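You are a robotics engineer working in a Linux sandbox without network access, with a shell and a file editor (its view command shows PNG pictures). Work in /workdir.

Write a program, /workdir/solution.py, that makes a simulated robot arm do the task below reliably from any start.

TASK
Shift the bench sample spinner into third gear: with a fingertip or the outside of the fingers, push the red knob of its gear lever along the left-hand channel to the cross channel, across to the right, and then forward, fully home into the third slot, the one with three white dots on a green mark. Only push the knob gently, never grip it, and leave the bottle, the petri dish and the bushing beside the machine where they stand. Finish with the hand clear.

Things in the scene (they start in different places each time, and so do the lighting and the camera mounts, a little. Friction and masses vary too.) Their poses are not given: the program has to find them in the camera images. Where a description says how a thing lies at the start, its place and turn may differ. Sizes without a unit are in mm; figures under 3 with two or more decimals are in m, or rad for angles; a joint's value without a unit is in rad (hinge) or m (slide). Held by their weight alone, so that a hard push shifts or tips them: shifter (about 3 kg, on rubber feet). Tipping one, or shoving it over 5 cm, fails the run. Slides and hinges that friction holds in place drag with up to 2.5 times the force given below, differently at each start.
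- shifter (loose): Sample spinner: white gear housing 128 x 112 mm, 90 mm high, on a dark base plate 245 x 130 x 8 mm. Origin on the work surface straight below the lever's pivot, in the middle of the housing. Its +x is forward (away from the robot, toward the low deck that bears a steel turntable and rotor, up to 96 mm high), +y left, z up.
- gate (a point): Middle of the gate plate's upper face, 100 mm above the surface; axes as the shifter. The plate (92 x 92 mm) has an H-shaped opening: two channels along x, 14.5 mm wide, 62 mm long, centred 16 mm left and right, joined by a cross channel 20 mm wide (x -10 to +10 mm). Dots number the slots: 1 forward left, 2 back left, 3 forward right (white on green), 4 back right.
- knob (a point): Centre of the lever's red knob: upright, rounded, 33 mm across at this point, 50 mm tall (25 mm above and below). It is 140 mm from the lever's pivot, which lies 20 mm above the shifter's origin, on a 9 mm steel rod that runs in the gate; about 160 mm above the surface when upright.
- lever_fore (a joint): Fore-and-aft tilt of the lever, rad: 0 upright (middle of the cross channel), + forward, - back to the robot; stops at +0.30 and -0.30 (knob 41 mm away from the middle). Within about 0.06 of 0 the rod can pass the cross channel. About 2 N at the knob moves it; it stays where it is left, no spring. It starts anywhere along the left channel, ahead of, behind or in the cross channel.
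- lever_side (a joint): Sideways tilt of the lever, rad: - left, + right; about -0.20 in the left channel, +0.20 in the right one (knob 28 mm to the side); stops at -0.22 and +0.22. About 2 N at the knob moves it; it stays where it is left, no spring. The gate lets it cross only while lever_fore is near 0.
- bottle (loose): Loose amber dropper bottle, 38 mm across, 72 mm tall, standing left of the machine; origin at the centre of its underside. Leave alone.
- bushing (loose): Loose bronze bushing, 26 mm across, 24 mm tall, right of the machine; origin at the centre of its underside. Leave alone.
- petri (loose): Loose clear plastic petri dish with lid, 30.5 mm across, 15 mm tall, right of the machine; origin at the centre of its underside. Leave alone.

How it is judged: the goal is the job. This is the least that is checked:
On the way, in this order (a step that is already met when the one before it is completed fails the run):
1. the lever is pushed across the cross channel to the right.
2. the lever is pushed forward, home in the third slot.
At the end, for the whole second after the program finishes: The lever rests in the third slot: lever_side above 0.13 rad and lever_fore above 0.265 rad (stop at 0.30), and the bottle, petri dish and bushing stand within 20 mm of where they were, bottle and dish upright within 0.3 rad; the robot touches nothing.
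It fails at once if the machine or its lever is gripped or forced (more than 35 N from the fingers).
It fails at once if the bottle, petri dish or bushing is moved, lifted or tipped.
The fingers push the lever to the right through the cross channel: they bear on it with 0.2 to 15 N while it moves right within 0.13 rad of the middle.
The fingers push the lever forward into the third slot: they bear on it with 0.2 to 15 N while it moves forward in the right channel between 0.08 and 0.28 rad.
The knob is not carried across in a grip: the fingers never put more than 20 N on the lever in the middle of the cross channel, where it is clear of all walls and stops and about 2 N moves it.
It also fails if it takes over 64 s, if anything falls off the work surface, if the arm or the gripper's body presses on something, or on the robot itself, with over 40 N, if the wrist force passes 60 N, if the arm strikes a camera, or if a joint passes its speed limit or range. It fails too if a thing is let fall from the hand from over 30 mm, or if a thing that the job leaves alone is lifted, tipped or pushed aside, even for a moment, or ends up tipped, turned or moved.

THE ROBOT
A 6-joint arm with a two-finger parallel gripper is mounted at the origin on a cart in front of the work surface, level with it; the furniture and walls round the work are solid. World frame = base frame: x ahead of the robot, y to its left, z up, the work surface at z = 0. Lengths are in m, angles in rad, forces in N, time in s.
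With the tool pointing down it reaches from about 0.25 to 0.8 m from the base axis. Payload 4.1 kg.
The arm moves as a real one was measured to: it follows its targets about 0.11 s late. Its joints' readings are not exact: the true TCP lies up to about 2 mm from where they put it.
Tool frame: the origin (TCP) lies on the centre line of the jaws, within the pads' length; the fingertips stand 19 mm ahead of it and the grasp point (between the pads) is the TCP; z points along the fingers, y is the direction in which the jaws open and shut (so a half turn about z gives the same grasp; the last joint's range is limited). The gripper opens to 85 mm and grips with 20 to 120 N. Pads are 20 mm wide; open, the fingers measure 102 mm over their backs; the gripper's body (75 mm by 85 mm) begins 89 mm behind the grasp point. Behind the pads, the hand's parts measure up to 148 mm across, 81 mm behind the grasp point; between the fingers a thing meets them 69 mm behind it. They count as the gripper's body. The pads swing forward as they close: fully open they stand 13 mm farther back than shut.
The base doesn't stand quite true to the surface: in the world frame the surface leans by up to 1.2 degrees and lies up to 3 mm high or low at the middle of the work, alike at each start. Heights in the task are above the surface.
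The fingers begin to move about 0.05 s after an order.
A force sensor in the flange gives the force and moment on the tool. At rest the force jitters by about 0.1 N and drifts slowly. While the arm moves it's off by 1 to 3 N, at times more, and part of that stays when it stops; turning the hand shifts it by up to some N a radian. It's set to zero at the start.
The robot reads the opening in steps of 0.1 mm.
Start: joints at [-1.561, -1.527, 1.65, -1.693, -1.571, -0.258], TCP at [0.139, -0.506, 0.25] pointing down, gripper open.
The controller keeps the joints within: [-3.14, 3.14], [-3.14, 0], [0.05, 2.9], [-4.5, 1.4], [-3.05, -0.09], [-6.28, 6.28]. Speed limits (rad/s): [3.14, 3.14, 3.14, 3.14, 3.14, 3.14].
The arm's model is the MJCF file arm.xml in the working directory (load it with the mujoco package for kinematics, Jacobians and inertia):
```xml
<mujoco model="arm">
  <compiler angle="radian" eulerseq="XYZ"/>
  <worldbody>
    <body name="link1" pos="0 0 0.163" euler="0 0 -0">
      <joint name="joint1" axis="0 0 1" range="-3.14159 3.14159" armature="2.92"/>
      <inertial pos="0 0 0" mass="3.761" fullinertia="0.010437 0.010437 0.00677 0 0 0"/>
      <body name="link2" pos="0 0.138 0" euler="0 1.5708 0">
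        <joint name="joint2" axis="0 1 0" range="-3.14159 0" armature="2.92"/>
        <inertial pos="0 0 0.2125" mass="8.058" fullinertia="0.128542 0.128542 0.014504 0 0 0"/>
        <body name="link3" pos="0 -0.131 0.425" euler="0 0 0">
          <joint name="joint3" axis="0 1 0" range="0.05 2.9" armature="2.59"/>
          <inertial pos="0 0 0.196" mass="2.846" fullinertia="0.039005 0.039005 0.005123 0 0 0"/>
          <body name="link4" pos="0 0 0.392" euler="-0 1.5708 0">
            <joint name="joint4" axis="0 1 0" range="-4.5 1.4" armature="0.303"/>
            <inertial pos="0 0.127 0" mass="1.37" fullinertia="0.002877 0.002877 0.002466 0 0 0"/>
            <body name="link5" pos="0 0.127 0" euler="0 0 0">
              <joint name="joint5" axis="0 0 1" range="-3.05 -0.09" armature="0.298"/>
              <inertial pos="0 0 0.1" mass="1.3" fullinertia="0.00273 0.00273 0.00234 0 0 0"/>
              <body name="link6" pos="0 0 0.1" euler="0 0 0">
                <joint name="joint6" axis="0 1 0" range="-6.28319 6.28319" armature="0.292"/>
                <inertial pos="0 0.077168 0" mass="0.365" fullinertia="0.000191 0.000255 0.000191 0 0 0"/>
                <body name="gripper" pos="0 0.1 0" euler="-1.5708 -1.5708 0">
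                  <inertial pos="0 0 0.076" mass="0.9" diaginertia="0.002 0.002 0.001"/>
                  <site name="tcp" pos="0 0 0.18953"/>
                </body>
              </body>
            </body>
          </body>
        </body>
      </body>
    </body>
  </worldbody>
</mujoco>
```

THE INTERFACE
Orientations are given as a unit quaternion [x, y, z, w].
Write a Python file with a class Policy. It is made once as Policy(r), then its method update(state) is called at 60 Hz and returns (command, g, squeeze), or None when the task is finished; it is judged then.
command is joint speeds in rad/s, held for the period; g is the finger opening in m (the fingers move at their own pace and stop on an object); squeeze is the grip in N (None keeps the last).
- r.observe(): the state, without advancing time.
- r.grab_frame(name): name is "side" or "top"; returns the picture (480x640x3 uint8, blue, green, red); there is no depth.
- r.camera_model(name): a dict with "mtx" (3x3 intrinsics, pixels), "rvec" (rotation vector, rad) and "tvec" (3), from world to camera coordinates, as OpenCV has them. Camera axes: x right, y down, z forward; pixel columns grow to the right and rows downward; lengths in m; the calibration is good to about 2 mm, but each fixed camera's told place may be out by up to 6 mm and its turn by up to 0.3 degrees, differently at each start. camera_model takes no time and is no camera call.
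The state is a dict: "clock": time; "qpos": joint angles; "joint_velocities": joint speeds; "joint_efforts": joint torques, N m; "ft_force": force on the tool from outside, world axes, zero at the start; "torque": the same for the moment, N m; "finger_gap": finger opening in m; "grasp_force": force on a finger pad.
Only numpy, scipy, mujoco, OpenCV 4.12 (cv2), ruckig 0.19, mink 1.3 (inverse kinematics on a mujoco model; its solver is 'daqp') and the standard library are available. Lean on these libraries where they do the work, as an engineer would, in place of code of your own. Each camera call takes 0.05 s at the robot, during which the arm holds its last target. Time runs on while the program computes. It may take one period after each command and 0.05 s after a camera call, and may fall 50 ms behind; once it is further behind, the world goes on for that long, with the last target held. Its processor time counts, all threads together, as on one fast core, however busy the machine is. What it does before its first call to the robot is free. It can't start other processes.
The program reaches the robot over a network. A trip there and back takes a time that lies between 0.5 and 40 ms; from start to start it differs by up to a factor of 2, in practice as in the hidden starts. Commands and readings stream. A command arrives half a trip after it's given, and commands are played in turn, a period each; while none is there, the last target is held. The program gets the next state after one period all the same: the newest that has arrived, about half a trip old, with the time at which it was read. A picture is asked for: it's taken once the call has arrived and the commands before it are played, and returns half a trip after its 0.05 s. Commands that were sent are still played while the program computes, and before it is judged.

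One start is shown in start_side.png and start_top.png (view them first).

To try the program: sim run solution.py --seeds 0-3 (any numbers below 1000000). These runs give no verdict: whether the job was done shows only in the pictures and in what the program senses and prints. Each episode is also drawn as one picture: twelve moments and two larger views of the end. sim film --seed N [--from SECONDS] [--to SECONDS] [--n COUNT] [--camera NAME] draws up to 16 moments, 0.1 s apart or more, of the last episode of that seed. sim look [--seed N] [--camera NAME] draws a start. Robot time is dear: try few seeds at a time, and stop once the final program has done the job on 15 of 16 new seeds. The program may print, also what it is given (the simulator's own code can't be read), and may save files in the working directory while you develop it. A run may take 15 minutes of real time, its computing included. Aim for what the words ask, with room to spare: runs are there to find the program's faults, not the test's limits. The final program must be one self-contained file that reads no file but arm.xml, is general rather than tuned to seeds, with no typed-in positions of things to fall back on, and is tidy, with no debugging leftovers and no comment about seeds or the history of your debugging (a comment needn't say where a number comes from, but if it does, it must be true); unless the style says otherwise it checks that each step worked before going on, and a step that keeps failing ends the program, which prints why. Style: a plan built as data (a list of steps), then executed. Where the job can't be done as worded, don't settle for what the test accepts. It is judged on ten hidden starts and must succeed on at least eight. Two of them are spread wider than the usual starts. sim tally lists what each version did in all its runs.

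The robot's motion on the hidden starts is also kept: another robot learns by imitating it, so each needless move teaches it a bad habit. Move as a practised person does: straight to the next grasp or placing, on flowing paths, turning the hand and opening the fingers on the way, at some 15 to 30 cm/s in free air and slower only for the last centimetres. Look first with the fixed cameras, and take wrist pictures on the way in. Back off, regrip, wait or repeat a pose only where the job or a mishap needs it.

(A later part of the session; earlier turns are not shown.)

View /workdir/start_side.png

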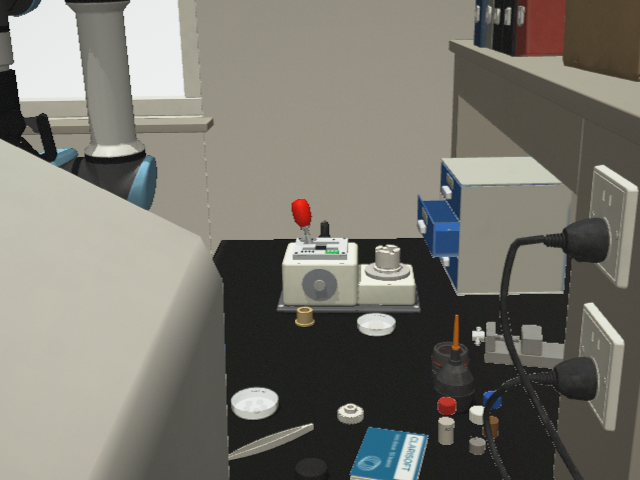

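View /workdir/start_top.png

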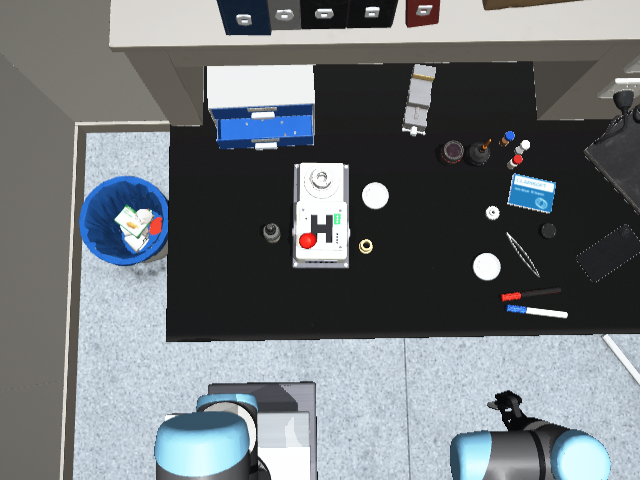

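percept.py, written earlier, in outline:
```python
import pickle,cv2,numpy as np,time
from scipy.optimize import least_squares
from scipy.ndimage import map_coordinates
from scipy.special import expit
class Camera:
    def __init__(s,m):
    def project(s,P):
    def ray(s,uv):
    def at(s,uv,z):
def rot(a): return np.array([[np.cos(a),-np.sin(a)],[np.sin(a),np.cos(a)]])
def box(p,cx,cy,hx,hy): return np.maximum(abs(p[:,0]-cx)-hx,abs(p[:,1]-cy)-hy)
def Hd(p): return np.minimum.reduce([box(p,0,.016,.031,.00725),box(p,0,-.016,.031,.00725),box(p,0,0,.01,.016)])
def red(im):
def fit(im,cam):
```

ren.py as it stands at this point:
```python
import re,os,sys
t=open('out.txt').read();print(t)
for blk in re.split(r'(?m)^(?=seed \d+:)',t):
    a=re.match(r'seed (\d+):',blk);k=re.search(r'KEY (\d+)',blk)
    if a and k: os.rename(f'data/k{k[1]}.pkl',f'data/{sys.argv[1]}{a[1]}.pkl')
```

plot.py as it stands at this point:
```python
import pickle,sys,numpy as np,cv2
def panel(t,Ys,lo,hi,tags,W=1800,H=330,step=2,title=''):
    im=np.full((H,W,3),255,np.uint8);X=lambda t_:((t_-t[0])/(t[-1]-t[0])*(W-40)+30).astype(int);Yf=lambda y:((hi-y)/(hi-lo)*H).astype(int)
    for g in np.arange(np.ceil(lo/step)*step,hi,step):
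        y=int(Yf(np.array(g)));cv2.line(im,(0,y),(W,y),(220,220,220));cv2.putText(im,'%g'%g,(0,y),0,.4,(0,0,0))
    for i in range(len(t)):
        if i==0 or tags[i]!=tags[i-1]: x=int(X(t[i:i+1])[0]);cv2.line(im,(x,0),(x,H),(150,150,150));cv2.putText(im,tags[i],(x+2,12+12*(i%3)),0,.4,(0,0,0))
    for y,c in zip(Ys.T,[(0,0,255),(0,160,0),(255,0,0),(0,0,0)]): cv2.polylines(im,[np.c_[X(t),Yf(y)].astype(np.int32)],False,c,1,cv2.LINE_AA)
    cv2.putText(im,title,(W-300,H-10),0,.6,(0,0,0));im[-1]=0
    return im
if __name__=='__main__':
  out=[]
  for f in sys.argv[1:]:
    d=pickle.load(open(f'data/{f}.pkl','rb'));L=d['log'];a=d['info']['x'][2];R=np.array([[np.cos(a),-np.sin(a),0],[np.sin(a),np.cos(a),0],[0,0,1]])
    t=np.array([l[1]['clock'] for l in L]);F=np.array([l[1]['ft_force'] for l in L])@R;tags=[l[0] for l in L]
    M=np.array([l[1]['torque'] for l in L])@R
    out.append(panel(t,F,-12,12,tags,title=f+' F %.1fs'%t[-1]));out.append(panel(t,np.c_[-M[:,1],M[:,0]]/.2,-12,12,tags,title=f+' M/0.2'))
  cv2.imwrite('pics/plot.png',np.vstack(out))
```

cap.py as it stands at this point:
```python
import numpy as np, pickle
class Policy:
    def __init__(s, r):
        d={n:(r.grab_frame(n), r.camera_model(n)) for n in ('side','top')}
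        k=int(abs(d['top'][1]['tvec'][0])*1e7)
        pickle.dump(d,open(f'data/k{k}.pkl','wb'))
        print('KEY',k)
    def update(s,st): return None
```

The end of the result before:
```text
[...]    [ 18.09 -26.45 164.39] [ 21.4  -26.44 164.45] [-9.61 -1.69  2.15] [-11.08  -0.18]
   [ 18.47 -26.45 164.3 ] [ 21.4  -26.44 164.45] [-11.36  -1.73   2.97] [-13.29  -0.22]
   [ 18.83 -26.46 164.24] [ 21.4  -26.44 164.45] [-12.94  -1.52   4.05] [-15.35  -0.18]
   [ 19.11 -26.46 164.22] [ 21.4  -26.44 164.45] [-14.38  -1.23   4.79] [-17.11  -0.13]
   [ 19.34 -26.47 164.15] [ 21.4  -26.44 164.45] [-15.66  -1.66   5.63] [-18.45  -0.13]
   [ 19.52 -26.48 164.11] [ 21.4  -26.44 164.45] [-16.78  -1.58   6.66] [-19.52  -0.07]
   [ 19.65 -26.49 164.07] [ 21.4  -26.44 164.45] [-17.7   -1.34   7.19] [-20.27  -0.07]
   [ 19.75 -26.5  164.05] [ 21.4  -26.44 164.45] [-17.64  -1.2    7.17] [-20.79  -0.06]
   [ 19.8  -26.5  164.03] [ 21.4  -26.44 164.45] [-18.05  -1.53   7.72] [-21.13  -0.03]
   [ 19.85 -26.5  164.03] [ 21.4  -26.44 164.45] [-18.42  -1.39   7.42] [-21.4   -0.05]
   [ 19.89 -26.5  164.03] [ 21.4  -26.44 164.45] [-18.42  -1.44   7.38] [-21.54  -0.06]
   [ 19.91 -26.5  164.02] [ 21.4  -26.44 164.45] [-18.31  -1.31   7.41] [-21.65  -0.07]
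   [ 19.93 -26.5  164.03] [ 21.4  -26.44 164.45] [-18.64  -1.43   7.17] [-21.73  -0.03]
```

```bash
cd /workdir; cat > prof.py <<'E'
from percept import *
np.set_printoptions(suppress=True,precision=1)
data=[]
for s in range(12):
    d=pickle.load(open(f'data/s{s}.pkl','rb'));cam=Camera(d['top'][1]);sc=Camera(d['side'][1])
    x,G,e,ga=fit(d['top'][0],cam);piv=np.r_[x[:2],.02];uv,ar=blob(d['top'][0],cam.project(piv+[0,0,.14]))
    r=cam.ray(uv);w=cam.c-piv;bb=r@w;K=cam.c+r*(-bb-np.sqrt(bb*bb-w@w+.141**2));ax=(K-piv)/.141
    us,ars=blob(d['side'][0],sc.project(K));r=sc.ray(us);Ks=sc.c+r*(r@(K-sc.c))
    u,v=np.meshgrid(np.arange(-16,17)+int(us[0]),np.arange(-20,21)+int(us[1]));uv=np.c_[u.ravel(),v.ravel()]
    m=red(d['side'][0])[uv[:,1],uv[:,0]];rr=sc.ray(uv);P=(sc.c+rr*((Ks-sc.c)@r/(rr@r))[:,None]-Ks)*1e3
    e1=np.cross(ax,r);e1/=np.linalg.norm(e1);e2=np.cross(r,e1)
    data.append((P@e1,P@e2*np.sign(e2@ax),m));print(s,round(ax@r,2),end='; ')
a,h,m=[np.concatenate(z) for z in zip(*data)]
print()
for h0 in range(-28,28,2):
    k=(abs(h-h0)<1)&(abs(a)<22);print(h0,round(22*m[k].mean(),1),end=' | ')
E
python prof.py
```

```text
0 -0.29; 1 -0.07; 2 -0.21; 3 -0.12; 4 -0.19; 5 -0.04; 6 0.02; 7 -0.27; 8 -0.03; 9 -0.07; 10 -0.03; 11 -0.08; 
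-28 0.0 | -26 0.9 | -24 7.9 | -22 9.8 | -20 10.9 | -18 12.2 | -16 12.8 | -14 14.0 | -12 14.8 | -10 15.3 | -8 15.3 | -6 15.5 | -4 15.0 | -2 15.4 | 0 15.6 | 2 15.8 | 4 15.6 | 6 16.0 | 8 15.9 | 10 16.2 | 12 15.8 | 14 14.7 | 16 14.1 | 18 13.3 | 20 12.5 | 22 10.1 | 24 3.3 | 26 0.0 |
```

```bash
cd /workdir; cat > solution.py <<'E'
"""Shift the sample spinner into third gear by pushing its knob with the shut fingers.

The top camera gives the gate's pose and the lever's tilt in it. The cameras' places are
known less well than the gate is wide, so every push starts by feeling for the knob and
measures its stroke from that touch. A last look confirms the gear.

Unless said otherwise, points are in the shifter's frame: x forward, y left, z up.
"""
from collections import deque
from dataclasses import dataclass, replace

import cv2
import mink
import mujoco
import numpy as np
from ruckig import InputParameter, OutputParameter, Ruckig
from scipy.interpolate import BSpline
from scipy.optimize import least_squares
from scipy.spatial.transform import Rotation
from scipy.special import expit

DT = 1 / 60
FORWARD, LEFT, UP = np.eye(3)

# The shifter
PIVOT = 0.020 * UP
LEVER_LENGTH = 0.140
GATE_HEIGHT = 0.100
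GATE_CHANNELS = [((0, 0.016), (0.031, 0.00725)),        # centre, half size
                 ((0, -0.016), (0.031, 0.00725)),
                 ((0, 0), (0.010, 0.016))]
GREEN_MARK = np.array([0.021, -0.0335, GATE_HEIGHT])
KNOB_PROFILE = np.array([(-0.006, 0.016), (0, 0.0165),  # height above its centre, radius
                         (0.011, 0.017), (0.020, 0.0135)])
KNOB_AREA = {"top": 7.0e-4, "side": 11.0e-4}            # least outline when in full view, m^2
FORE_STOP = 0.30
RIGHT_CHANNEL = 0.20
CROSSABLE = 0.035           # fore tilt within which the rod crosses with room to spare

# The shut fingers, jaws along the shifter's x
FINGER_HALF_SIZE = np.array([0.0075, 0.010, 0])
TCP_HEIGHT = 0.173          # puts the fingertips just below the upright knob's centre
TOUCH_RADIUS = 0.145        # from the pivot to where the fingers meet the knob
MOMENT_ARM = 0.27           # wrist moment per newton at the fingertips
STIFFNESS = 3000.0          # of the fingers against the knob, N/m
SQUEEZE = 20.0

# Motion
TRAVEL_SPEED, ROUND_SPEED = 0.28, 0.18
FEEL_SPEED, PUSH_SPEED, SEAT_SPEED = 0.035, 0.055, 0.010
ACCELERATION, JERK = 0.7, 12.0
SEEN_GAP, FELT_GAP = 0.016, 0.007   # run-up to a knob placed by camera, or by touch
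SEAT_WINDOW = 0.004         # how far from its expected place the end stop may be met
CLEAR_HEIGHT = 0.245        # TCP height at which the fingers pass well over the knob
WRIST_HEIGHT = 0.29         # of the wrist above the TCP

# Forces, N
TOUCH_FORCE = 0.9
STOP_RISE = 2.0             # above the lever's drag: the end stop
JAM_RISE = 3.5              # above the lever's drag: a wall of the gate
PUSH_LIMIT = 9.0
BUMP_LIMIT = 15.0

ATTEMPTS = 3


class StepFailed(Exception):
    """A step's check did not hold."""


@dataclass(frozen=True)
class Lever:
    fore: float
    side: float

    @property
    def axis(self):
        return np.array([np.sin(self.fore) * np.cos(self.side), -np.sin(self.side),
                         np.cos(self.fore) * np.cos(self.side)])

    @property
    def knob(self):
        return PIVOT + LEVER_LENGTH * self.axis

    @property
    def in_right_channel(self):
        return self.side > (0.15 if abs(self.fore) > 0.1 else 0.18)

    @property
    def in_third(self):
        return self.in_right_channel and self.fore > FORE_STOP - 0.025

    def __str__(self):
        return f"fore {self.fore:+.3f}, side {self.side:+.3f}"


@dataclass(frozen=True)
class Frame:
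    """The shifter's pose in the world."""
    origin: np.ndarray
    yaw: float

    @property
    def axes(self):
        return Rotation.from_euler("z", self.yaw).as_matrix()

    def to_world(self, points):
        return self.origin + points @ self.axes.T

    def to_local(self, points):
        return (points - self.origin) @ self.axes

    def shifted(self, world_offset):
        return replace(self, origin=self.origin + world_offset)


def unit(vectors):
    return vectors / np.linalg.norm(vectors, axis=-1, keepdims=True)


def level(vector):
    return vector * [1, 1, 0]


# ---------------------------------------------------------------- vision

class Camera:
    def __init__(self, robot, name):
        model = robot.camera_model(name)
        self.robot, self.name = robot, name
        self.matrix = np.asarray(model["mtx"], float)
        self.rotation = Rotation.from_rotvec(np.ravel(model["rvec"])).as_matrix()
        self.centre = -self.rotation.T @ np.ravel(model["tvec"])

    def grab(self):
        return self.robot.grab_frame(self.name).astype(np.float32)

    def rays(self, pixels):
        homogeneous = np.insert(np.asarray(pixels, float), 2, 1.0, axis=-1)
        return unit(homogeneous @ np.linalg.inv(self.matrix).T @ self.rotation)

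    def at_height(self, pixels, height):
        rays = self.rays(pixels)
        return self.centre + rays * (height - self.centre[2]) / rays[..., 2:]


def red_mask(image):
    blue, green, red = cv2.split(image)
    return ((red - np.maximum(green, blue) > 0.3 * red) & (red > 45)).astype(np.uint8)


def green_mask(image):
    blue, green, red = cv2.split(image)
    return (green - np.maximum(red, blue) > 20).astype(np.uint8)


def blobs(mask, least_pixels):
    """The (pixel count, centroid) of each patch of the mask."""
    closed = cv2.morphologyEx(mask, cv2.MORPH_CLOSE, np.ones((3, 3), np.uint8))
    _, _, stats, centroids = cv2.connectedComponentsWithStats(closed)
    return [(count, centroid) for count, centroid in zip(stats[1:, cv2.CC_STAT_AREA], centroids[1:])
            if count >= least_pixels]


def gate_distance(points):
    """Signed distance to the edge of the H-shaped opening, negative inside it."""
    x, y = points[:, 0], points[:, 1]
    return np.min([np.maximum(abs(x - cx) - hx, abs(y - cy) - hy)
                   for (cx, cy), (hx, hy) in GATE_CHANNELS], axis=0)


def find_shifter(camera, image):
    """Fit the gate's dark H beside a green mark; returns the shifter's frame."""
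    not_knob = cv2.dilate(red_mask(image), np.ones((5, 5), np.uint8)) == 0
    guesses = []
    for _, mark in blobs(green_mask(image), 15):
        near = cv2.circle(np.zeros(not_knob.shape, np.uint8), np.int32(mark), 42, 1, -1)
        rows, columns = np.nonzero(near & not_knob)
        points = camera.at_height(np.c_[columns, rows], GATE_HEIGHT)
        shades = image[rows, columns, 1]
        for yaw in np.radians(np.arange(-180, 180, 5)):
            frame = Frame(camera.at_height(mark, GATE_HEIGHT), yaw)
            frame = frame.shifted(-frame.axes @ GREEN_MARK)
            distance = gate_distance(frame.to_local(points))
            opening, plate = shades[distance < -0.002], shades[(0.002 < distance) & (distance < 0.008)]
            if min(len(opening), len(plate)) > 50:
                guesses.append((plate.mean() - opening.mean(), frame, points, shades))
    if not guesses:
        raise StepFailed("no green mark in the top picture")
    _, frame, points, shades = max(guesses, key=lambda guess: guess[0])

    def misfit(pose, points, brightness):
        local = Frame(np.r_[pose[:2], 0], pose[2]).to_local(points)
        return expit(gate_distance(local) / 0.0007) - brightness

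    for _ in range(2):
        distance = gate_distance(frame.to_local(points))
        used = distance < 0.004
        dark, light = np.median(shades[distance < -0.002]), np.median(shades[used & (distance > 0.002)])
        if light - dark < 30:
            raise StepFailed("no gate beside the green mark")
        fit = least_squares(misfit, np.r_[frame.origin[:2], frame.yaw], x_scale=[0.001, 0.001, 0.03],
                            loss="soft_l1", f_scale=0.3,
                            args=(points[used], (shades[used] - dark) / (light - dark)))
        frame = Frame(np.r_[fit.x[:2], 0], fit.x[2])
    if np.sqrt(np.mean(fit.fun ** 2)) > 0.3:
        raise StepFailed("the gate's outline does not match the picture")
    return frame


def knob_ray(camera, image, near, within):
    """The ray to the knob, expected `within` of the world point `near`; None if it is hidden."""
    offset = near - camera.centre
    least_pixels = KNOB_AREA[camera.name] * camera.matrix[0, 0] ** 2 / (offset @ offset)
    for _, centroid in blobs(red_mask(image), least_pixels):
        ray = camera.rays(centroid)
        if np.linalg.norm(np.cross(ray, offset)) < within:
            return ray
    return None


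def find_lever(camera, image, frame):
    """The lever's tilt, from where the ray to the knob meets the sphere it moves on."""
    ray = knob_ray(camera, image, frame.to_world(Lever(0, 0).knob), 0.065)
    if ray is None:
        raise StepFailed("the knob is not in full view of the top camera")
    eye, ray = frame.to_local(camera.centre) - PIVOT, ray @ frame.axes
    depth = -eye @ ray - np.sqrt((eye @ ray) ** 2 - eye @ eye + LEVER_LENGTH ** 2)
    x, y, z = unit(eye + depth * ray)
    return Lever(np.arctan2(x, z), -np.arcsin(y))


def second_opinion(camera, image, knob):
    """The level shift from the world point `knob` to where this camera sees it, if it does."""
    ray = knob_ray(camera, image, knob, 0.03)
    if ray is None:
        return np.zeros(3)
    return level(camera.centre + ray * (ray @ (knob - camera.centre)) - knob)


# ---------------------------------------------------------------- the plan

@dataclass(frozen=True)
class Stroke:
    """One straight push of the knob. Its `travel` is the TCP's coordinate along `direction`."""
    name: str
    direction: np.ndarray
    start: Lever
    goal: Lever
    gap: float
    to_stop: bool = False

    def travel_touching(self, lever):
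        """The travel at which the fingers just touch the knob of a lever so tilted."""
        lean = lever.axis @ self.direction
        heights, radii = KNOB_PROFILE.T
        bulge = np.max(radii * np.sqrt(1 - lean ** 2) - heights * lean)
        return lever.knob @ self.direction - bulge - FINGER_HALF_SIZE @ abs(self.direction)

    def tcp(self, travel):
        """The TCP's place; it rises and sinks with the knob so that the pads do not rub."""
        knob = level(self.start.knob)
        face = travel + FINGER_HALF_SIZE @ abs(self.direction)
        height = TCP_HEIGHT - (face ** 2 + (knob @ knob - (knob @ self.direction) ** 2)) / (2 * TOUCH_RADIUS)
        return knob + (travel - knob @ self.direction) * self.direction + height * UP

    def run_up(self, extra=0.0):
        return self.tcp(self.travel_touching(self.start) - self.gap - extra)


def make_plan(lever):
    """The steps, each (action, its arguments), that take the lever from here to third gear."""
    strokes, fore_gap = [], SEEN_GAP
    if not lever.in_right_channel:
        if abs(lever.fore) > CROSSABLE:
            strokes.append(Stroke("to the cross channel", -np.sign(lever.fore) * FORWARD,
                                  lever, replace(lever, fore=0.0), SEEN_GAP))
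            lever, fore_gap = strokes[-1].goal, FELT_GAP
        strokes.append(Stroke("across to the right", -LEFT,
                              lever, replace(lever, side=RIGHT_CHANNEL), SEEN_GAP))
        lever = strokes[-1].goal
    strokes.append(Stroke("home in the third slot", FORWARD,
                          lever, replace(lever, fore=FORE_STOP), fore_gap, to_stop=True))

    plan = [("reach", strokes[0]), ("push", strokes[0])]
    for done, following in zip(strokes, strokes[1:]):
        plan += [("go_round", done, following), ("push", following)]
    return plan + [("withdraw",), ("confirm",)]


# ---------------------------------------------------------------- motion

def timed_path(controls, top_speed, end_speed):
    """Points, one a period, along the spline of these control points, starting from rest."""
    knots = np.r_[0, 0, 0, np.linspace(0, 1, len(controls) - 2), 1, 1, 1]
    points = BSpline(knots, np.array(controls), 3)(np.linspace(0, 1, 300))
    steps = np.linalg.norm(np.diff(points, axis=0), axis=1)
    length = np.r_[0, np.cumsum(steps)]
    bend = np.linalg.norm(np.gradient(np.gradient(points, length, axis=0), length, axis=0), axis=1)

    squared = np.minimum(top_speed ** 2, ACCELERATION / np.maximum(bend, 1e-6))
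    squared[[0, -1]] = 0, end_speed ** 2
    gain = 2 * ACCELERATION * length
    speeding_up = np.minimum.accumulate(squared - gain) + gain
    slowing_down = np.minimum.accumulate((squared + gain)[::-1])[::-1] - gain
    speed = np.sqrt(np.maximum(np.minimum(speeding_up, slowing_down), 0))

    time = np.r_[0, np.cumsum(2 * steps / (speed[1:] + speed[:-1]))]
    ticks = np.linspace(0, time[-1], int(np.ceil(time[-1] / DT)) + 1)[1:]
    return np.column_stack([np.interp(ticks, time, coordinate) for coordinate in points.T])


class Feed:
    """Jerk-limited motion of one coordinate towards a goal that may change on the way."""

    def __init__(self, position, speed):
        self.generator, self.input, self.output = Ruckig(1, DT), InputParameter(1), OutputParameter(1)
        self.input.current_position, self.input.current_velocity = [position], [speed]
        self.input.max_acceleration, self.input.max_jerk = [ACCELERATION], [JERK]
        self.position = position

    def step(self, goal, speed, end_speed=0.0):
        self.input.target_position, self.input.target_velocity = [goal], [end_speed]
        self.input.max_velocity = [speed]
        self.generator.update(self.input, self.output)
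        self.output.pass_to_input(self.input)
        self.position = self.output.new_position[0]
        return self.position


class Arm:
    """Holds the hand pointing down at the world `target`, its jaws along `yaw`."""

    def __init__(self):
        model = mujoco.MjModel.from_xml_path("arm.xml")
        self.commanded, self.measured = mink.Configuration(model), mink.Configuration(model)
        self.task = mink.FrameTask("tcp", "site", position_cost=1.0, orientation_cost=1.0)
        self.limits = [mink.ConfigurationLimit(model)]
        self.target = self.yaw = None

    def start_at(self, joints):
        self.commanded.update(joints)
        pose = self.commanded.get_transform_frame_to_world("tcp", "site")
        jaws = pose.rotation().as_matrix()[:, 1]
        self.target, self.yaw = pose.translation(), np.arctan2(jaws[1], jaws[0])

    def tcp(self, joints):
        self.measured.update(joints)
        return self.measured.get_transform_frame_to_world("tcp", "site").translation()

    def joint_speeds(self):
        jaws = np.array([np.cos(self.yaw), np.sin(self.yaw), 0])
        turn = mink.SO3.from_matrix(np.column_stack([np.cross(jaws, -UP), jaws, -UP]))
        self.task.set_target(mink.SE3.from_rotation_and_translation(turn, self.target))
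        speeds = mink.solve_ik(self.commanded, [self.task], DT, "daqp", damping=1e-8, limits=self.limits)
        self.commanded.integrate_inplace(speeds, DT)
        return speeds


# ---------------------------------------------------------------- execution

class Policy:
    """Each action is a generator that sets the arm's target and yields once a period."""

    def __init__(self, robot):
        self.arm = Arm()
        self.top, self.side = Camera(robot, "top"), Camera(robot, "side")
        self.state = robot.observe()
        self.arm.start_at(self.state["qpos"])
        self.seen = None                        # the shifter's frame as the top camera has it
        self.frame = None                       # the same as the arm has it, refined by touch
        self.pushing = np.zeros(3)              # the direction of the push last begun
        self.free_moments = deque(maxlen=90)    # wrist moments read in free air
        self.job = self.run()

    def update(self, state):
        self.state = state
        try:
            next(self.job)
        except StopIteration:
            return None
        return self.arm.joint_speeds(), 0.0, SQUEEZE

    def run(self):
        for attempt in range(1, ATTEMPTS + 1):
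            try:
                lever = self.look()
                if not lever.in_third:
                    for action, *arguments in make_plan(lever):
                        yield from getattr(self, action)(*arguments)
                return
            except StepFailed as failure:
                print(f"Attempt {attempt} failed: {failure}.")
                reason = failure
            if self.pushing.any():
                yield from self.withdraw()
        print(f"Giving up after {ATTEMPTS} attempts: {reason}.")

    # Sensing

    def look(self):
        """Read the lever's tilt; the first look also places the shifter."""
        image = self.top.grab()
        if self.frame is None:
            self.seen = find_shifter(self.top, image)
        lever = find_lever(self.top, image, self.seen)
        if self.frame is None:
            shift = second_opinion(self.side, self.side.grab(), self.seen.to_world(lever.knob))
            self.frame = self.seen.shifted(shift / 2)
        print(f"Lever seen at {lever}.")
        return lever

    def feel(self, stroke, moment_bias):
        """The fingertips' travel along the stroke and the force that resists them.

        The force comes from the wrist moment, which is much steadier than the force reading.
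        """
        force = np.cross(UP, self.state["torque"] - moment_bias) / MOMENT_ARM
        resistance = -force @ self.frame.axes @ stroke.direction
        travel = self.frame.to_local(self.arm.tcp(self.state["qpos"])) @ stroke.direction
        return travel - resistance / STIFFNESS, resistance

    # Actions

    def reach(self, stroke):
        """Fly to the first run-up, shutting the fingers and squaring them to the gate."""
        self.pushing = stroke.direction
        here, lead_in = self.frame.to_local(self.arm.target), stroke.run_up(0.016)
        above = level(lead_in) + CLEAR_HEIGHT * UP
        on_the_way = above + min(0.08, np.linalg.norm(here - above) / 2) * unit(here - above)
        turn = (self.frame.yaw - self.arm.yaw + np.pi / 2) % np.pi - np.pi / 2
        yield from self.travel([here, on_the_way, above, lead_in, stroke.run_up()], TRAVEL_SPEED, turn)
        if self.state["finger_gap"] > 0.004:
            raise StepFailed("the fingers did not shut")

    def go_round(self, done, following):
        """Loop round the knob from the end of one stroke to the run-up of the next."""
        here, lead_in = self.frame.to_local(self.arm.target), following.run_up(0.012)
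        backed_off = here - 0.020 * done.direction
        corner = backed_off + (0.8 * (lead_in - backed_off) @ following.direction) * following.direction
        yield from self.travel([here, backed_off, corner, lead_in, following.run_up()], ROUND_SPEED)

    def push(self, stroke):
        """Feel for the knob, slide it to the stroke's goal and, if due, seat it on its stop."""
        self.pushing = stroke.direction
        bias = np.median(self.free_moments, axis=0)
        yield from self.touch(stroke, bias)
        drag = yield from self.slide(stroke, bias)
        if stroke.to_stop:
            yield from self.seat(stroke, bias, drag)

    def touch(self, stroke, bias):
        """Close the gap to the knob, and correct the shifter's frame by where it is met."""
        expected = stroke.travel_touching(stroke.start)
        while True:
            travel, resistance = self.feel(stroke, bias)
            if resistance > TOUCH_FORCE:
                break
            if travel > expected + SEEN_GAP:
                raise StepFailed(f"no knob felt to push {stroke.name}")
            self.advance(stroke, self.target_travel(stroke) + FEEL_SPEED * DT)
            yield
        self.frame = self.frame.shifted(self.frame.axes @ stroke.direction * (travel - expected))

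    def slide(self, stroke, bias):
        """Move the knob along, watching that it neither jams nor is lost; returns its drag."""
        start, goal = stroke.travel_touching(stroke.start), stroke.travel_touching(stroke.goal)
        end_speed = 0.0
        if stroke.to_stop:
            goal, end_speed = goal - SEAT_WINDOW / 2, SEAT_SPEED
        feed = Feed(self.target_travel(stroke), FEEL_SPEED)
        drags = deque(maxlen=20)
        while True:
            travel, resistance = self.feel(stroke, bias)
            if travel > start + 0.001:
                drags.append(resistance)
            drag = np.median(drags) if drags else resistance
            if resistance > min(drag + JAM_RISE, PUSH_LIMIT):
                raise StepFailed(f"the lever jammed {1000 * (goal - travel):.0f} mm short of {stroke.name}")
            if drag < TOUCH_FORCE / 2:
                raise StepFailed(f"the fingers lost the knob while pushing it {stroke.name}")
            aim = goal + drag / STIFFNESS
            if travel > goal - 0.001 or (stroke.to_stop and feed.position > aim - 0.0005):
                return drag
            self.advance(stroke, feed.step(aim, PUSH_SPEED, end_speed))
            yield

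    def seat(self, stroke, bias, drag):
        """Creep on until the end stop pushes back."""
        while True:
            travel, resistance = self.feel(stroke, bias)
            if resistance > drag + STOP_RISE:
                return
            if travel > stroke.travel_touching(stroke.goal) + 2 * SEAT_WINDOW:
                raise StepFailed("no end stop felt in the third slot")
            self.advance(stroke, self.target_travel(stroke) + SEAT_SPEED * DT)
            yield

    def withdraw(self):
        """Lift off the knob and draw the wrist in, out of the top camera's line of sight."""
        gate = self.frame.to_world(Lever(0, 0).knob)
        sight = self.top.centre - gate
        crossing = level(gate + sight * (CLEAR_HEIGHT + WRIST_HEIGHT - gate[2]) / sight[2])
        rest = self.frame.to_local(crossing - 0.075 * unit(crossing) + CLEAR_HEIGHT * UP)
        here = self.frame.to_local(self.arm.target)
        backed_off = here - 0.020 * self.pushing
        above = level(backed_off) + CLEAR_HEIGHT * UP
        self.pushing = np.zeros(3)
        for point in timed_path([here, backed_off, above, rest], TRAVEL_SPEED, 0.0):
            self.arm.target = self.frame.to_world(point)
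            yield

    def confirm(self):
        """Let the arm come to rest, then see that the lever is in third gear."""
        for _ in range(6):
            yield
        lever = self.look()
        if not lever.in_third:
            raise StepFailed(f"the lever is not in third gear but at {lever}")
        print("The lever is home in third gear.")

    # Moving the target

    def travel(self, controls, speed, turn=0.0):
        """Follow a spline through free air, ending at the speed for feeling."""
        points, yaw = self.frame.to_world(timed_path(controls, speed, FEEL_SPEED)), self.arm.yaw
        for point, share in zip(points, np.minimum(np.linspace(0, 1.4, len(points)), 1)):
            if np.linalg.norm(self.state["ft_force"]) > BUMP_LIMIT:
                raise StepFailed("the hand bumped into something")
            self.free_moments.append(self.state["torque"])
            self.arm.target, self.arm.yaw = point, yaw + turn * share ** 2 * (3 - 2 * share)
            yield

    def target_travel(self, stroke):
        return self.frame.to_local(self.arm.target) @ stroke.direction

    def advance(self, stroke, travel):
        step = stroke.tcp(travel) - stroke.tcp(self.target_travel(stroke))
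        self.arm.target = self.arm.target + self.frame.axes @ step
E
cat > offline.py <<'E'
import pickle,time,numpy as np,solution as S
class Rb:
    def __init__(s,d): s.d=d
    def camera_model(s,n): return s.d[n][1]
    def grab_frame(s,n): return s.d[n][0]
    def observe(s): return dict(qpos=np.array([-1.561,-1.527,1.65,-1.693,-1.571,-.258]))
for s in range(12):
    p=S.Policy(Rb(pickle.load(open(f'data/s{s}.pkl','rb'))));t=time.time();p.look();print(s,p.seen,(p.frame.origin-p.seen.origin).round(4),round(time.time()-t,3))
# clearance of free paths
def clear(P,lever):
    h,r=np.array([(-.025,.008),(-.012,.0155),(0,.0165),(.011,.017),(.02,.0135),(.025,.008)]).T
    a=np.linspace(0,6.28,40);e1=S.unit(np.cross(lever.axis,[0,1,0]));e2=np.cross(lever.axis,e1)
    K=(lever.knob+h[:,None,None]*lever.axis+r[:,None,None]*(np.cos(a)[:,None]*e1+np.sin(a)[:,None]*e2)).reshape(-1,3)
    D=K[None]-P[:,None];q=np.maximum(np.stack([abs(D[...,0])-.0075,abs(D[...,1])-.01,-.019-D[...,2]],-1),0)
    return np.linalg.norm(q,axis=-1).min(1)*1e3
for o,yaw in(((.44,-.3),.3),((.6,-.15),-.8),((.45,.05),.3),((.45,.05),-.8)):
  for f in(.29,.05,0,-.05,-.29):
    p=S.Policy(Rb(pickle.load(open('data/s0.pkl','rb'))));p.frame=S.Frame(np.r_[o,0],yaw);p.state.update(ft_force=np.zeros(3),torque=np.zeros(3),finger_gap=0)
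    lev=S.Lever(f,-.2);out=[]
    for a,*arg in S.make_plan(lev):
        if a=='push': st=arg[0];lev=st.goal;p.pushing=st.direction;p.arm.target=p.frame.to_world(st.tcp(st.travel_touching(lev)));continue
        if a=='confirm':break
        P=np.array([p.frame.to_local(p.arm.target) for _ in getattr(p,a)(*arg)]);c=clear(P,lev);n=len(c)
        out.append('%s %.2fs vmax %.2f min %.0f'%(a,n/60,np.linalg.norm(np.diff(P,axis=0),axis=1).max()*60,c[n//3:-8].min()))
        if a=='go_round' and f==.29 and o[0]==.44:print(c[::4].round(0))
    print(o,yaw,f,out)
E
python offline.py
```

```text
Lever seen at fore +0.207, side -0.205.
0 Frame(origin=array([ 0.53329228, -0.2693209 ,  0.        ]), yaw=np.float64(-0.7797833551009558)) [-0.0025  0.0002  0.    ] 0.066
Lever seen at fore -0.200, side -0.203.
1 Frame(origin=array([0.46210815, 0.01210088, 0.        ]), yaw=np.float64(0.19703624679929907)) [0.0037 0.0002 0.    ] 0.057
Lever seen at fore +0.269, side -0.201.
2 Frame(origin=array([ 0.43355266, -0.20010623,  0.        ]), yaw=np.float64(-0.3527917824792082)) [-0.0028  0.0005  0.    ] 0.061
Lever seen at fore -0.113, side -0.206.
3 Frame(origin=array([ 0.4382069 , -0.31255587,  0.        ]), yaw=np.float64(0.2110076548699027)) [0.0021 0.0001 0.    ] 0.055
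Lever seen at fore +0.269, side -0.198.
4 Frame(origin=array([ 0.59159814, -0.21487336,  0.        ]), yaw=np.float64(-0.3713459859670579)) [0.0016 0.     0.    ] 0.068
Lever seen at fore -0.058, side -0.203.
5 Frame(origin=array([ 0.44064489, -0.06092511,  0.        ]), yaw=np.float64(-0.31898156540451994)) [-0.0022  0.0007  0.    ] 0.056
Lever seen at fore -0.251, side -0.208.
6 Frame(origin=array([ 0.51164712, -0.12059918,  0.        ]), yaw=np.float64(-0.3302296978056964)) [0.002  0.0007 0.    ] 0.069
Lever seen at fore +0.282, side -0.203.
7 Frame(origin=array([ 0.56883483, -0.15252628,  0.        ]), yaw=np.float64(-0.7052802678600979)) [-0.0038  0.0004  0.    ] 0.082
Lever seen at fore -0.133, side -0.203.
8 Frame(origin=array([ 0.4807538 , -0.08327676,  0.        ]), yaw=np.float64(-0.3173268657811126)) [0.001  0.0001 0.    ] 0.062
Lever seen at fore -0.097, side -0.199.
9 Frame(origin=array([ 0.48853905, -0.25085289,  0.        ]), yaw=np.float64(-0.33355260097090766)) [-0.0062 -0.0001  0.    ] 0.08
Lever seen at fore -0.191, side -0.201.
10 Frame(origin=array([ 0.50931722, -0.07812164,  0.        ]), yaw=np.float64(-0.03362088703211701)) [-0.0011  0.0009  0.    ] 0.077
Lever seen at fore +0.109, side -0.208.
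11 Frame(origin=array([ 0.49529461, -0.01931008,  0.        ]), yaw=np.float64(-0.3042352315247334)) [0.0022 0.001  0.    ] 0.062
[ 0.  2.  8. 13. 16. 17. 18. 19. 20. 22. 23. 21. 18.]
[ 1.  3.  8. 13. 16. 17. 17. 16. 15. 14. 14. 11.  8.]
(0.44, -0.3) 0.3 0.29 ['reach 2.42s vmax 0.28 min 23', 'go_round 0.87s vmax 0.18 min 16', 'go_round 0.83s vmax 0.18 min 13', 'withdraw 1.10s vmax 0.28 min 36']
(0.44, -0.3) 0.3 0.05 ['reach 2.25s vmax 0.28 min 24', 'go_round 0.87s vmax 0.18 min 16', 'go_round 0.83s vmax 0.18 min 13', 'withdraw 1.10s vmax 0.28 min 36']
(0.44, -0.3) 0.3 0 ['reach 2.15s vmax 0.28 min 23', 'go_round 0.85s vmax 0.18 min 16', 'withdraw 1.10s vmax 0.28 min 36']
(0.44, -0.3) 0.3 -0.05 ['reach 1.82s vmax 0.28 min 24', 'go_round 0.87s vmax 0.18 min 16', 'go_round 0.83s vmax 0.18 min 13', 'withdraw 1.10s vmax 0.28 min 36']
(0.44, -0.3) 0.3 -0.29 ['reach 1.77s vmax 0.28 min 23', 'go_round 0.87s vmax 0.18 min 16', 'go_round 0.83s vmax 0.18 min 13', 'withdraw 1.10s vmax 0.28 min 36']
(0.6, -0.15) -0.8 0.29 ['reach 3.00s vmax 0.28 min 23', 'go_round 0.87s vmax 0.18 min 16', 'go_round 0.83s vmax 0.18 min 13', 'withdraw 1.05s vmax 0.28 min 37']
(0.6, -0.15) -0.8 0.05 ['reach 2.92s vmax 0.28 min 24', 'go_round 0.87s vmax 0.18 min 16', 'go_round 0.83s vmax 0.18 min 13', 'withdraw 1.05s vmax 0.28 min 37']
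(0.6, -0.15) -0.8 0 ['reach 3.13s vmax 0.28 min 23', 'go_round 0.85s vmax 0.18 min 16', 'withdraw 1.05s vmax 0.28 min 37']
(0.6, -0.15) -0.8 -0.05 ['reach 2.87s vmax 0.28 min 24', 'go_round 0.87s vmax 0.18 min 16', 'go_round 0.83s vmax 0.18 min 13', 'withdraw 1.05s vmax 0.28 min 37']
(0.6, -0.15) -0.8 -0.29 ['reach 2.93s vmax 0.28 min 23', 'go_round 0.87s vmax 0.18 min 16', 'go_round 0.83s vmax 0.18 min 13', 'withdraw 1.05s vmax 0.28 min 37']
(0.45, 0.05) 0.3 0.29 ['reach 3.37s vmax 0.28 min 23', 'go_round 0.87s vmax 0.18 min 16', 'go_round 0.83s vmax 0.18 min 13', 'withdraw 1.02s vmax 0.28 min 33']
(0.45, 0.05) 0.3 0.05 ['reach 3.22s vmax 0.28 min 24', 'go_round 0.87s vmax 0.18 min 16', 'go_round 0.83s vmax 0.18 min 13', 'withdraw 1.02s vmax 0.28 min 33']
(0.45, 0.05) 0.3 0 ['reach 3.23s vmax 0.28 min 23', 'go_round 0.85s vmax 0.18 min 16', 'withdraw 1.02s vmax 0.28 min 33']
(0.45, 0.05) 0.3 -0.05 ['reach 2.90s vmax 0.28 min 24', 'go_round 0.87s vmax 0.18 min 16', 'go_round 0.83s vmax 0.18 min 13', 'withdraw 1.02s vmax 0.28 min 33']
(0.45, 0.05) 0.3 -0.29 ['reach 2.87s vmax 0.28 min 23', 'go_round 0.87s vmax 0.18 min 16', 'go_round 0.83s vmax 0.18 min 13', 'withdraw 1.02s vmax 0.28 min 33']
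(0.45, 0.05) -0.8 0.29 ['reach 3.07s vmax 0.28 min 23', 'go_round 0.87s vmax 0.18 min 16', 'go_round 0.83s vmax 0.18 min 13', 'withdraw 0.97s vmax 0.25 min 26']
(0.45, 0.05) -0.8 0.05 ['reach 3.02s vmax 0.28 min 24', 'go_round 0.87s vmax 0.18 min 16', 'go_round 0.83s vmax 0.18 min 13', 'withdraw 0.97s vmax 0.25 min 26']
(0.45, 0.05) -0.8 0 ['reach 3.32s vmax 0.28 min 23', 'go_round 0.85s vmax 0.18 min 16', 'withdraw 0.97s vmax 0.25 min 26']
(0.45, 0.05) -0.8 -0.05 ['reach 3.15s vmax 0.28 min 24', 'go_round 0.87s vmax 0.18 min 16', 'go_round 0.83s vmax 0.18 min 13', 'withdraw 0.97s vmax 0.25 min 26']
(0.45, 0.05) -0.8 -0.29 ['reach 3.25s vmax 0.28 min 23', 'go_round 0.87s vmax 0.18 min 16', 'go_round 0.83s vmax 0.18 min 13', 'withdraw 0.97s vmax 0.25 min 26']
```

```bash
cd /workdir; cat > tail.py <<'E'

import pickle
_Base=Policy
class Policy(_Base):
    def __init__(s,r):
        s.log=[];s.pics=[];s.tag='';s.notes=[];s.cams={n:r.camera_model(n) for n in('top','side')};s.r=r
        super().__init__(r)
        for n in('reach','go_round','touch','slide','seat','withdraw','confirm'): setattr(s,n,s.wrap(n,getattr(s,n)))
    def wrap(s,n,f):
        def g(*a):
            s.tag=n;o=s.frame.origin
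            v=yield from f(*a)
            if n=='touch': s.notes.append('corr %s'%((s.frame.origin-o)@s.frame.axes*1e3).round(1)[:2])
            if n=='slide': s.notes.append('drag %.1f'%v)
            if n=='seat': s.notes.append('stop %+.1f'%(1e3*(s.feel(a[0],a[1])[0]-a[0].travel_touching(a[0].goal))))
            return v
        return g
    def update(s,st):
        c=super().update(st)
        if c is None:
            k=int(abs(s.cams['top']['tvec'][0])*1e7);print(' | '.join(s.notes),'yaw %.2f'%s.frame.yaw,s.frame.origin.round(3),((s.frame.origin-s.seen.origin)*1e3).round(1),'KEY',k)
            s.pics.append(('end',st,{n:s.r.grab_frame(n) for n in s.cams}))
            pickle.dump(dict(log=s.log,pics=s.pics,cams=s.cams,info=dict(x=np.r_[s.frame.origin[:2],s.frame.yaw],o=s.frame.origin)),open(f'data/k{k}.pkl','wb'))
        else: s.log.append((s.tag,st,s.arm.target.copy(),s.arm.tcp(st['qpos'])))
        return c
E
cat solution.py tail.py > dev.py; sim run dev.py --seeds 0-3 > out.txt; python ren.py d
sed -i "s/out.append(panel(t,F,-12,12,tags,title=f+' F %.1fs'%t\[-1\]));out.append(.*/V=np.r_[0,np.linalg.norm(np.diff(np.array([l[3] for l in L]),axis=0),axis=1)*60*40];out.append(panel(t,np.c_[-M[:,1]\/.27,M[:,0]\/.27,F[:,2],V],-12,12,tags,title=f+' %.1fs'%t[-1]))/" plot.py; python plot.py d0 d1 d2 d3
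```

View /workdir/pics/plot.png

```text
seed 0: ran (11.68 s)
  peaks (forces smoothed over 0.04 s; joint_speed as a share of its limit): {'wrist_N': 6.81, 'joint_speed': 0.44}
  printed:
    Lever seen at fore +0.207, side -0.205.
    Lever seen at fore +0.314, side +0.206.
    The lever is home in third gear.
    corr [-1.8 -0. ] | drag 4.1 | corr [ 0.  -2.6] | drag 2.9 | corr [ 1.9 -0. ] | drag 4.9 | stop +0.1 yaw -0.78 [ 0.529 -0.271  0.   ] [-4.3 -1.8  0. ] KEY 1645755
seed 1: ran (11.9 s)
  peaks (forces smoothed over 0.04 s; joint_speed as a share of its limit): {'wrist_N': 4.1, 'joint_speed': 0.28}
  printed:
    Lever seen at fore -0.200, side -0.203.
    Lever seen at fore +0.314, side +0.201.
    The lever is home in third gear.
    corr [-1.1 -0. ] | drag 1.9 | corr [ 0.  -8.9] | drag 4.2 | corr [-0.3  0. ] | drag 2.1 | stop +0.8 yaw 0.20 [0.466 0.003 0.   ] [ 4.1 -8.8  0. ] KEY 1710839
seed 2: ran (11.77 s)
  peaks (forces smoothed over 0.04 s; joint_speed as a share of its limit): {'wrist_N': 5.31, 'joint_speed': 0.35}
  printed:
    Lever seen at fore +0.269, side -0.201.
    Lever seen at fore +0.315, side +0.210.
    The lever is home in third gear.
    corr [-2.6  0. ] | drag 2.8 | corr [-0.  -4.2] | drag 2.8 | corr [ 1.1 -0. ] | drag 3.3 | stop +0.8 yaw -0.35 [ 0.428 -0.203  0.   ] [-5.6 -2.9  0. ] KEY 1594023
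seed 3: ran (10.53 s)
  peaks (forces smoothed over 0.04 s; joint_speed as a share of its limit): {'wrist_N': 5.45, 'joint_speed': 0.22}
  printed:
    Lever seen at fore -0.113, side -0.206.
    Lever seen at fore +0.319, side +0.220.
    The lever is home in third gear.
    corr [-1.3 -0. ] | drag 2.6 | corr [-0.   3.6] | drag 4.6 | corr [-1.5  0. ] | drag 2.9 | stop +1.8 yaw 0.21 [ 0.437 -0.309  0.   ] [-1.4  3.1  0. ] KEY 1689410
seed 0 drawn, picture: /workdir/pics/film_18_0.png
seed 1 drawn, picture: /workdir/pics/film_18_1.png
seed 2 drawn, picture: /workdir/pics/film_18_2.png
seed 3 drawn, picture: /workdir/pics/film_18_3.png
4 run
```

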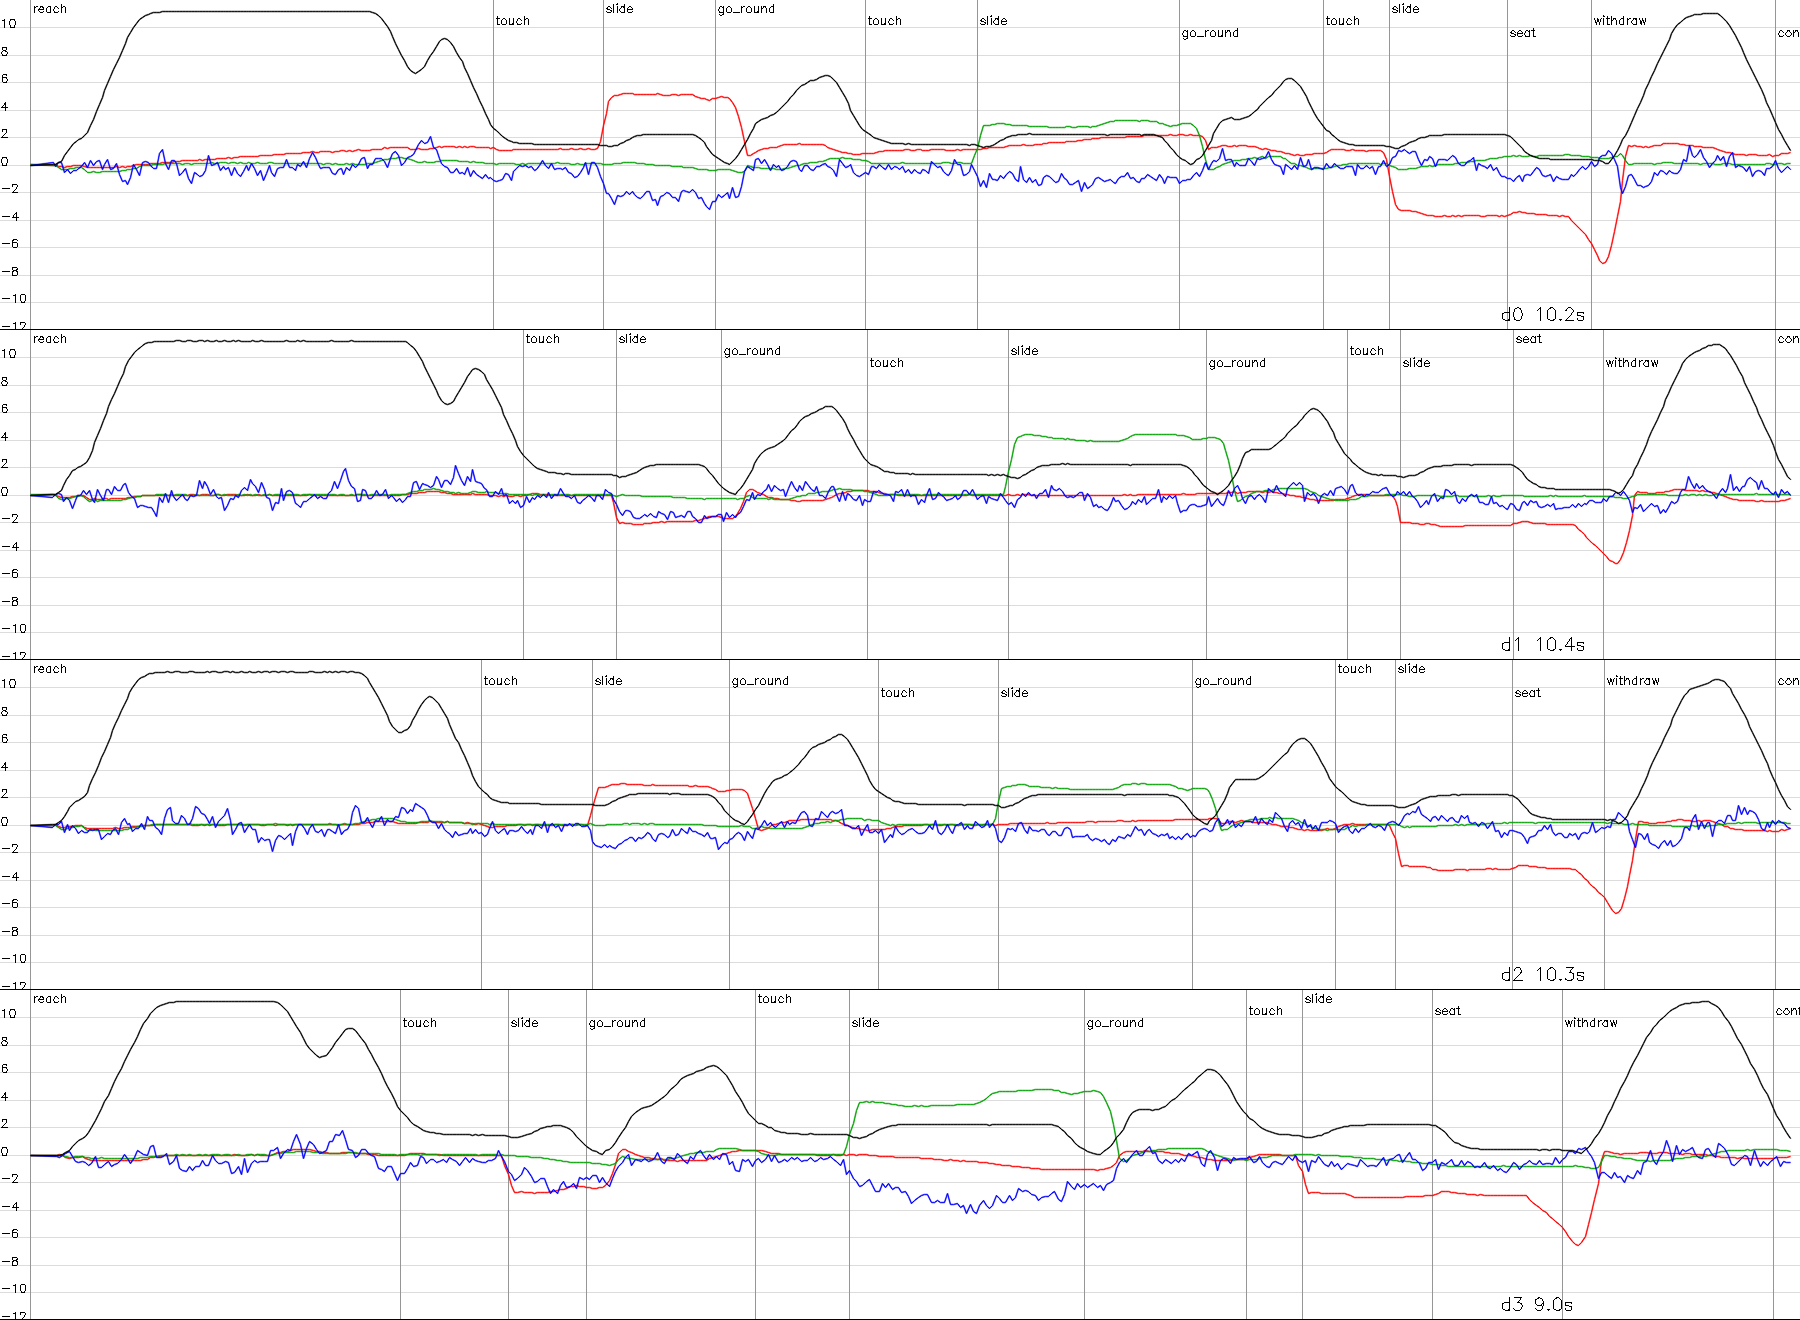

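```bash
cd /workdir; cat > ends.py <<'E'
import pickle,sys,cv2,numpy as np,solution as S
from percept import Camera
class Rb:
    def __init__(s,m): s.m=m
    def camera_model(s,n): return s.m[n]
T=[]
for f in sys.argv[1:]:
    d=pickle.load(open(f'data/{f}.pkl','rb'));im=d['pics'][-1][2];col=[]
    for n in('top','side'):
        u,v=Camera(d['cams'][n]).project(d['info']['o']+[0,0,.12]).astype(int);col.append(cv2.resize(im[n][v-55:v+55,u-55:u+55],None,fx=4,fy=4,interpolation=cv2.INTER_CUBIC))
    T.append(np.vstack(col))
rows=[np.hstack(T[i:i+4]+[T[0]*0]*(4-len(T[i:i+4]))) for i in range(0,len(T),4)]
cv2.imwrite('pics/z.png',np.vstack(rows))
E
python ends.py d0 d1 d2 d3
```

View /workdir/pics/z.png

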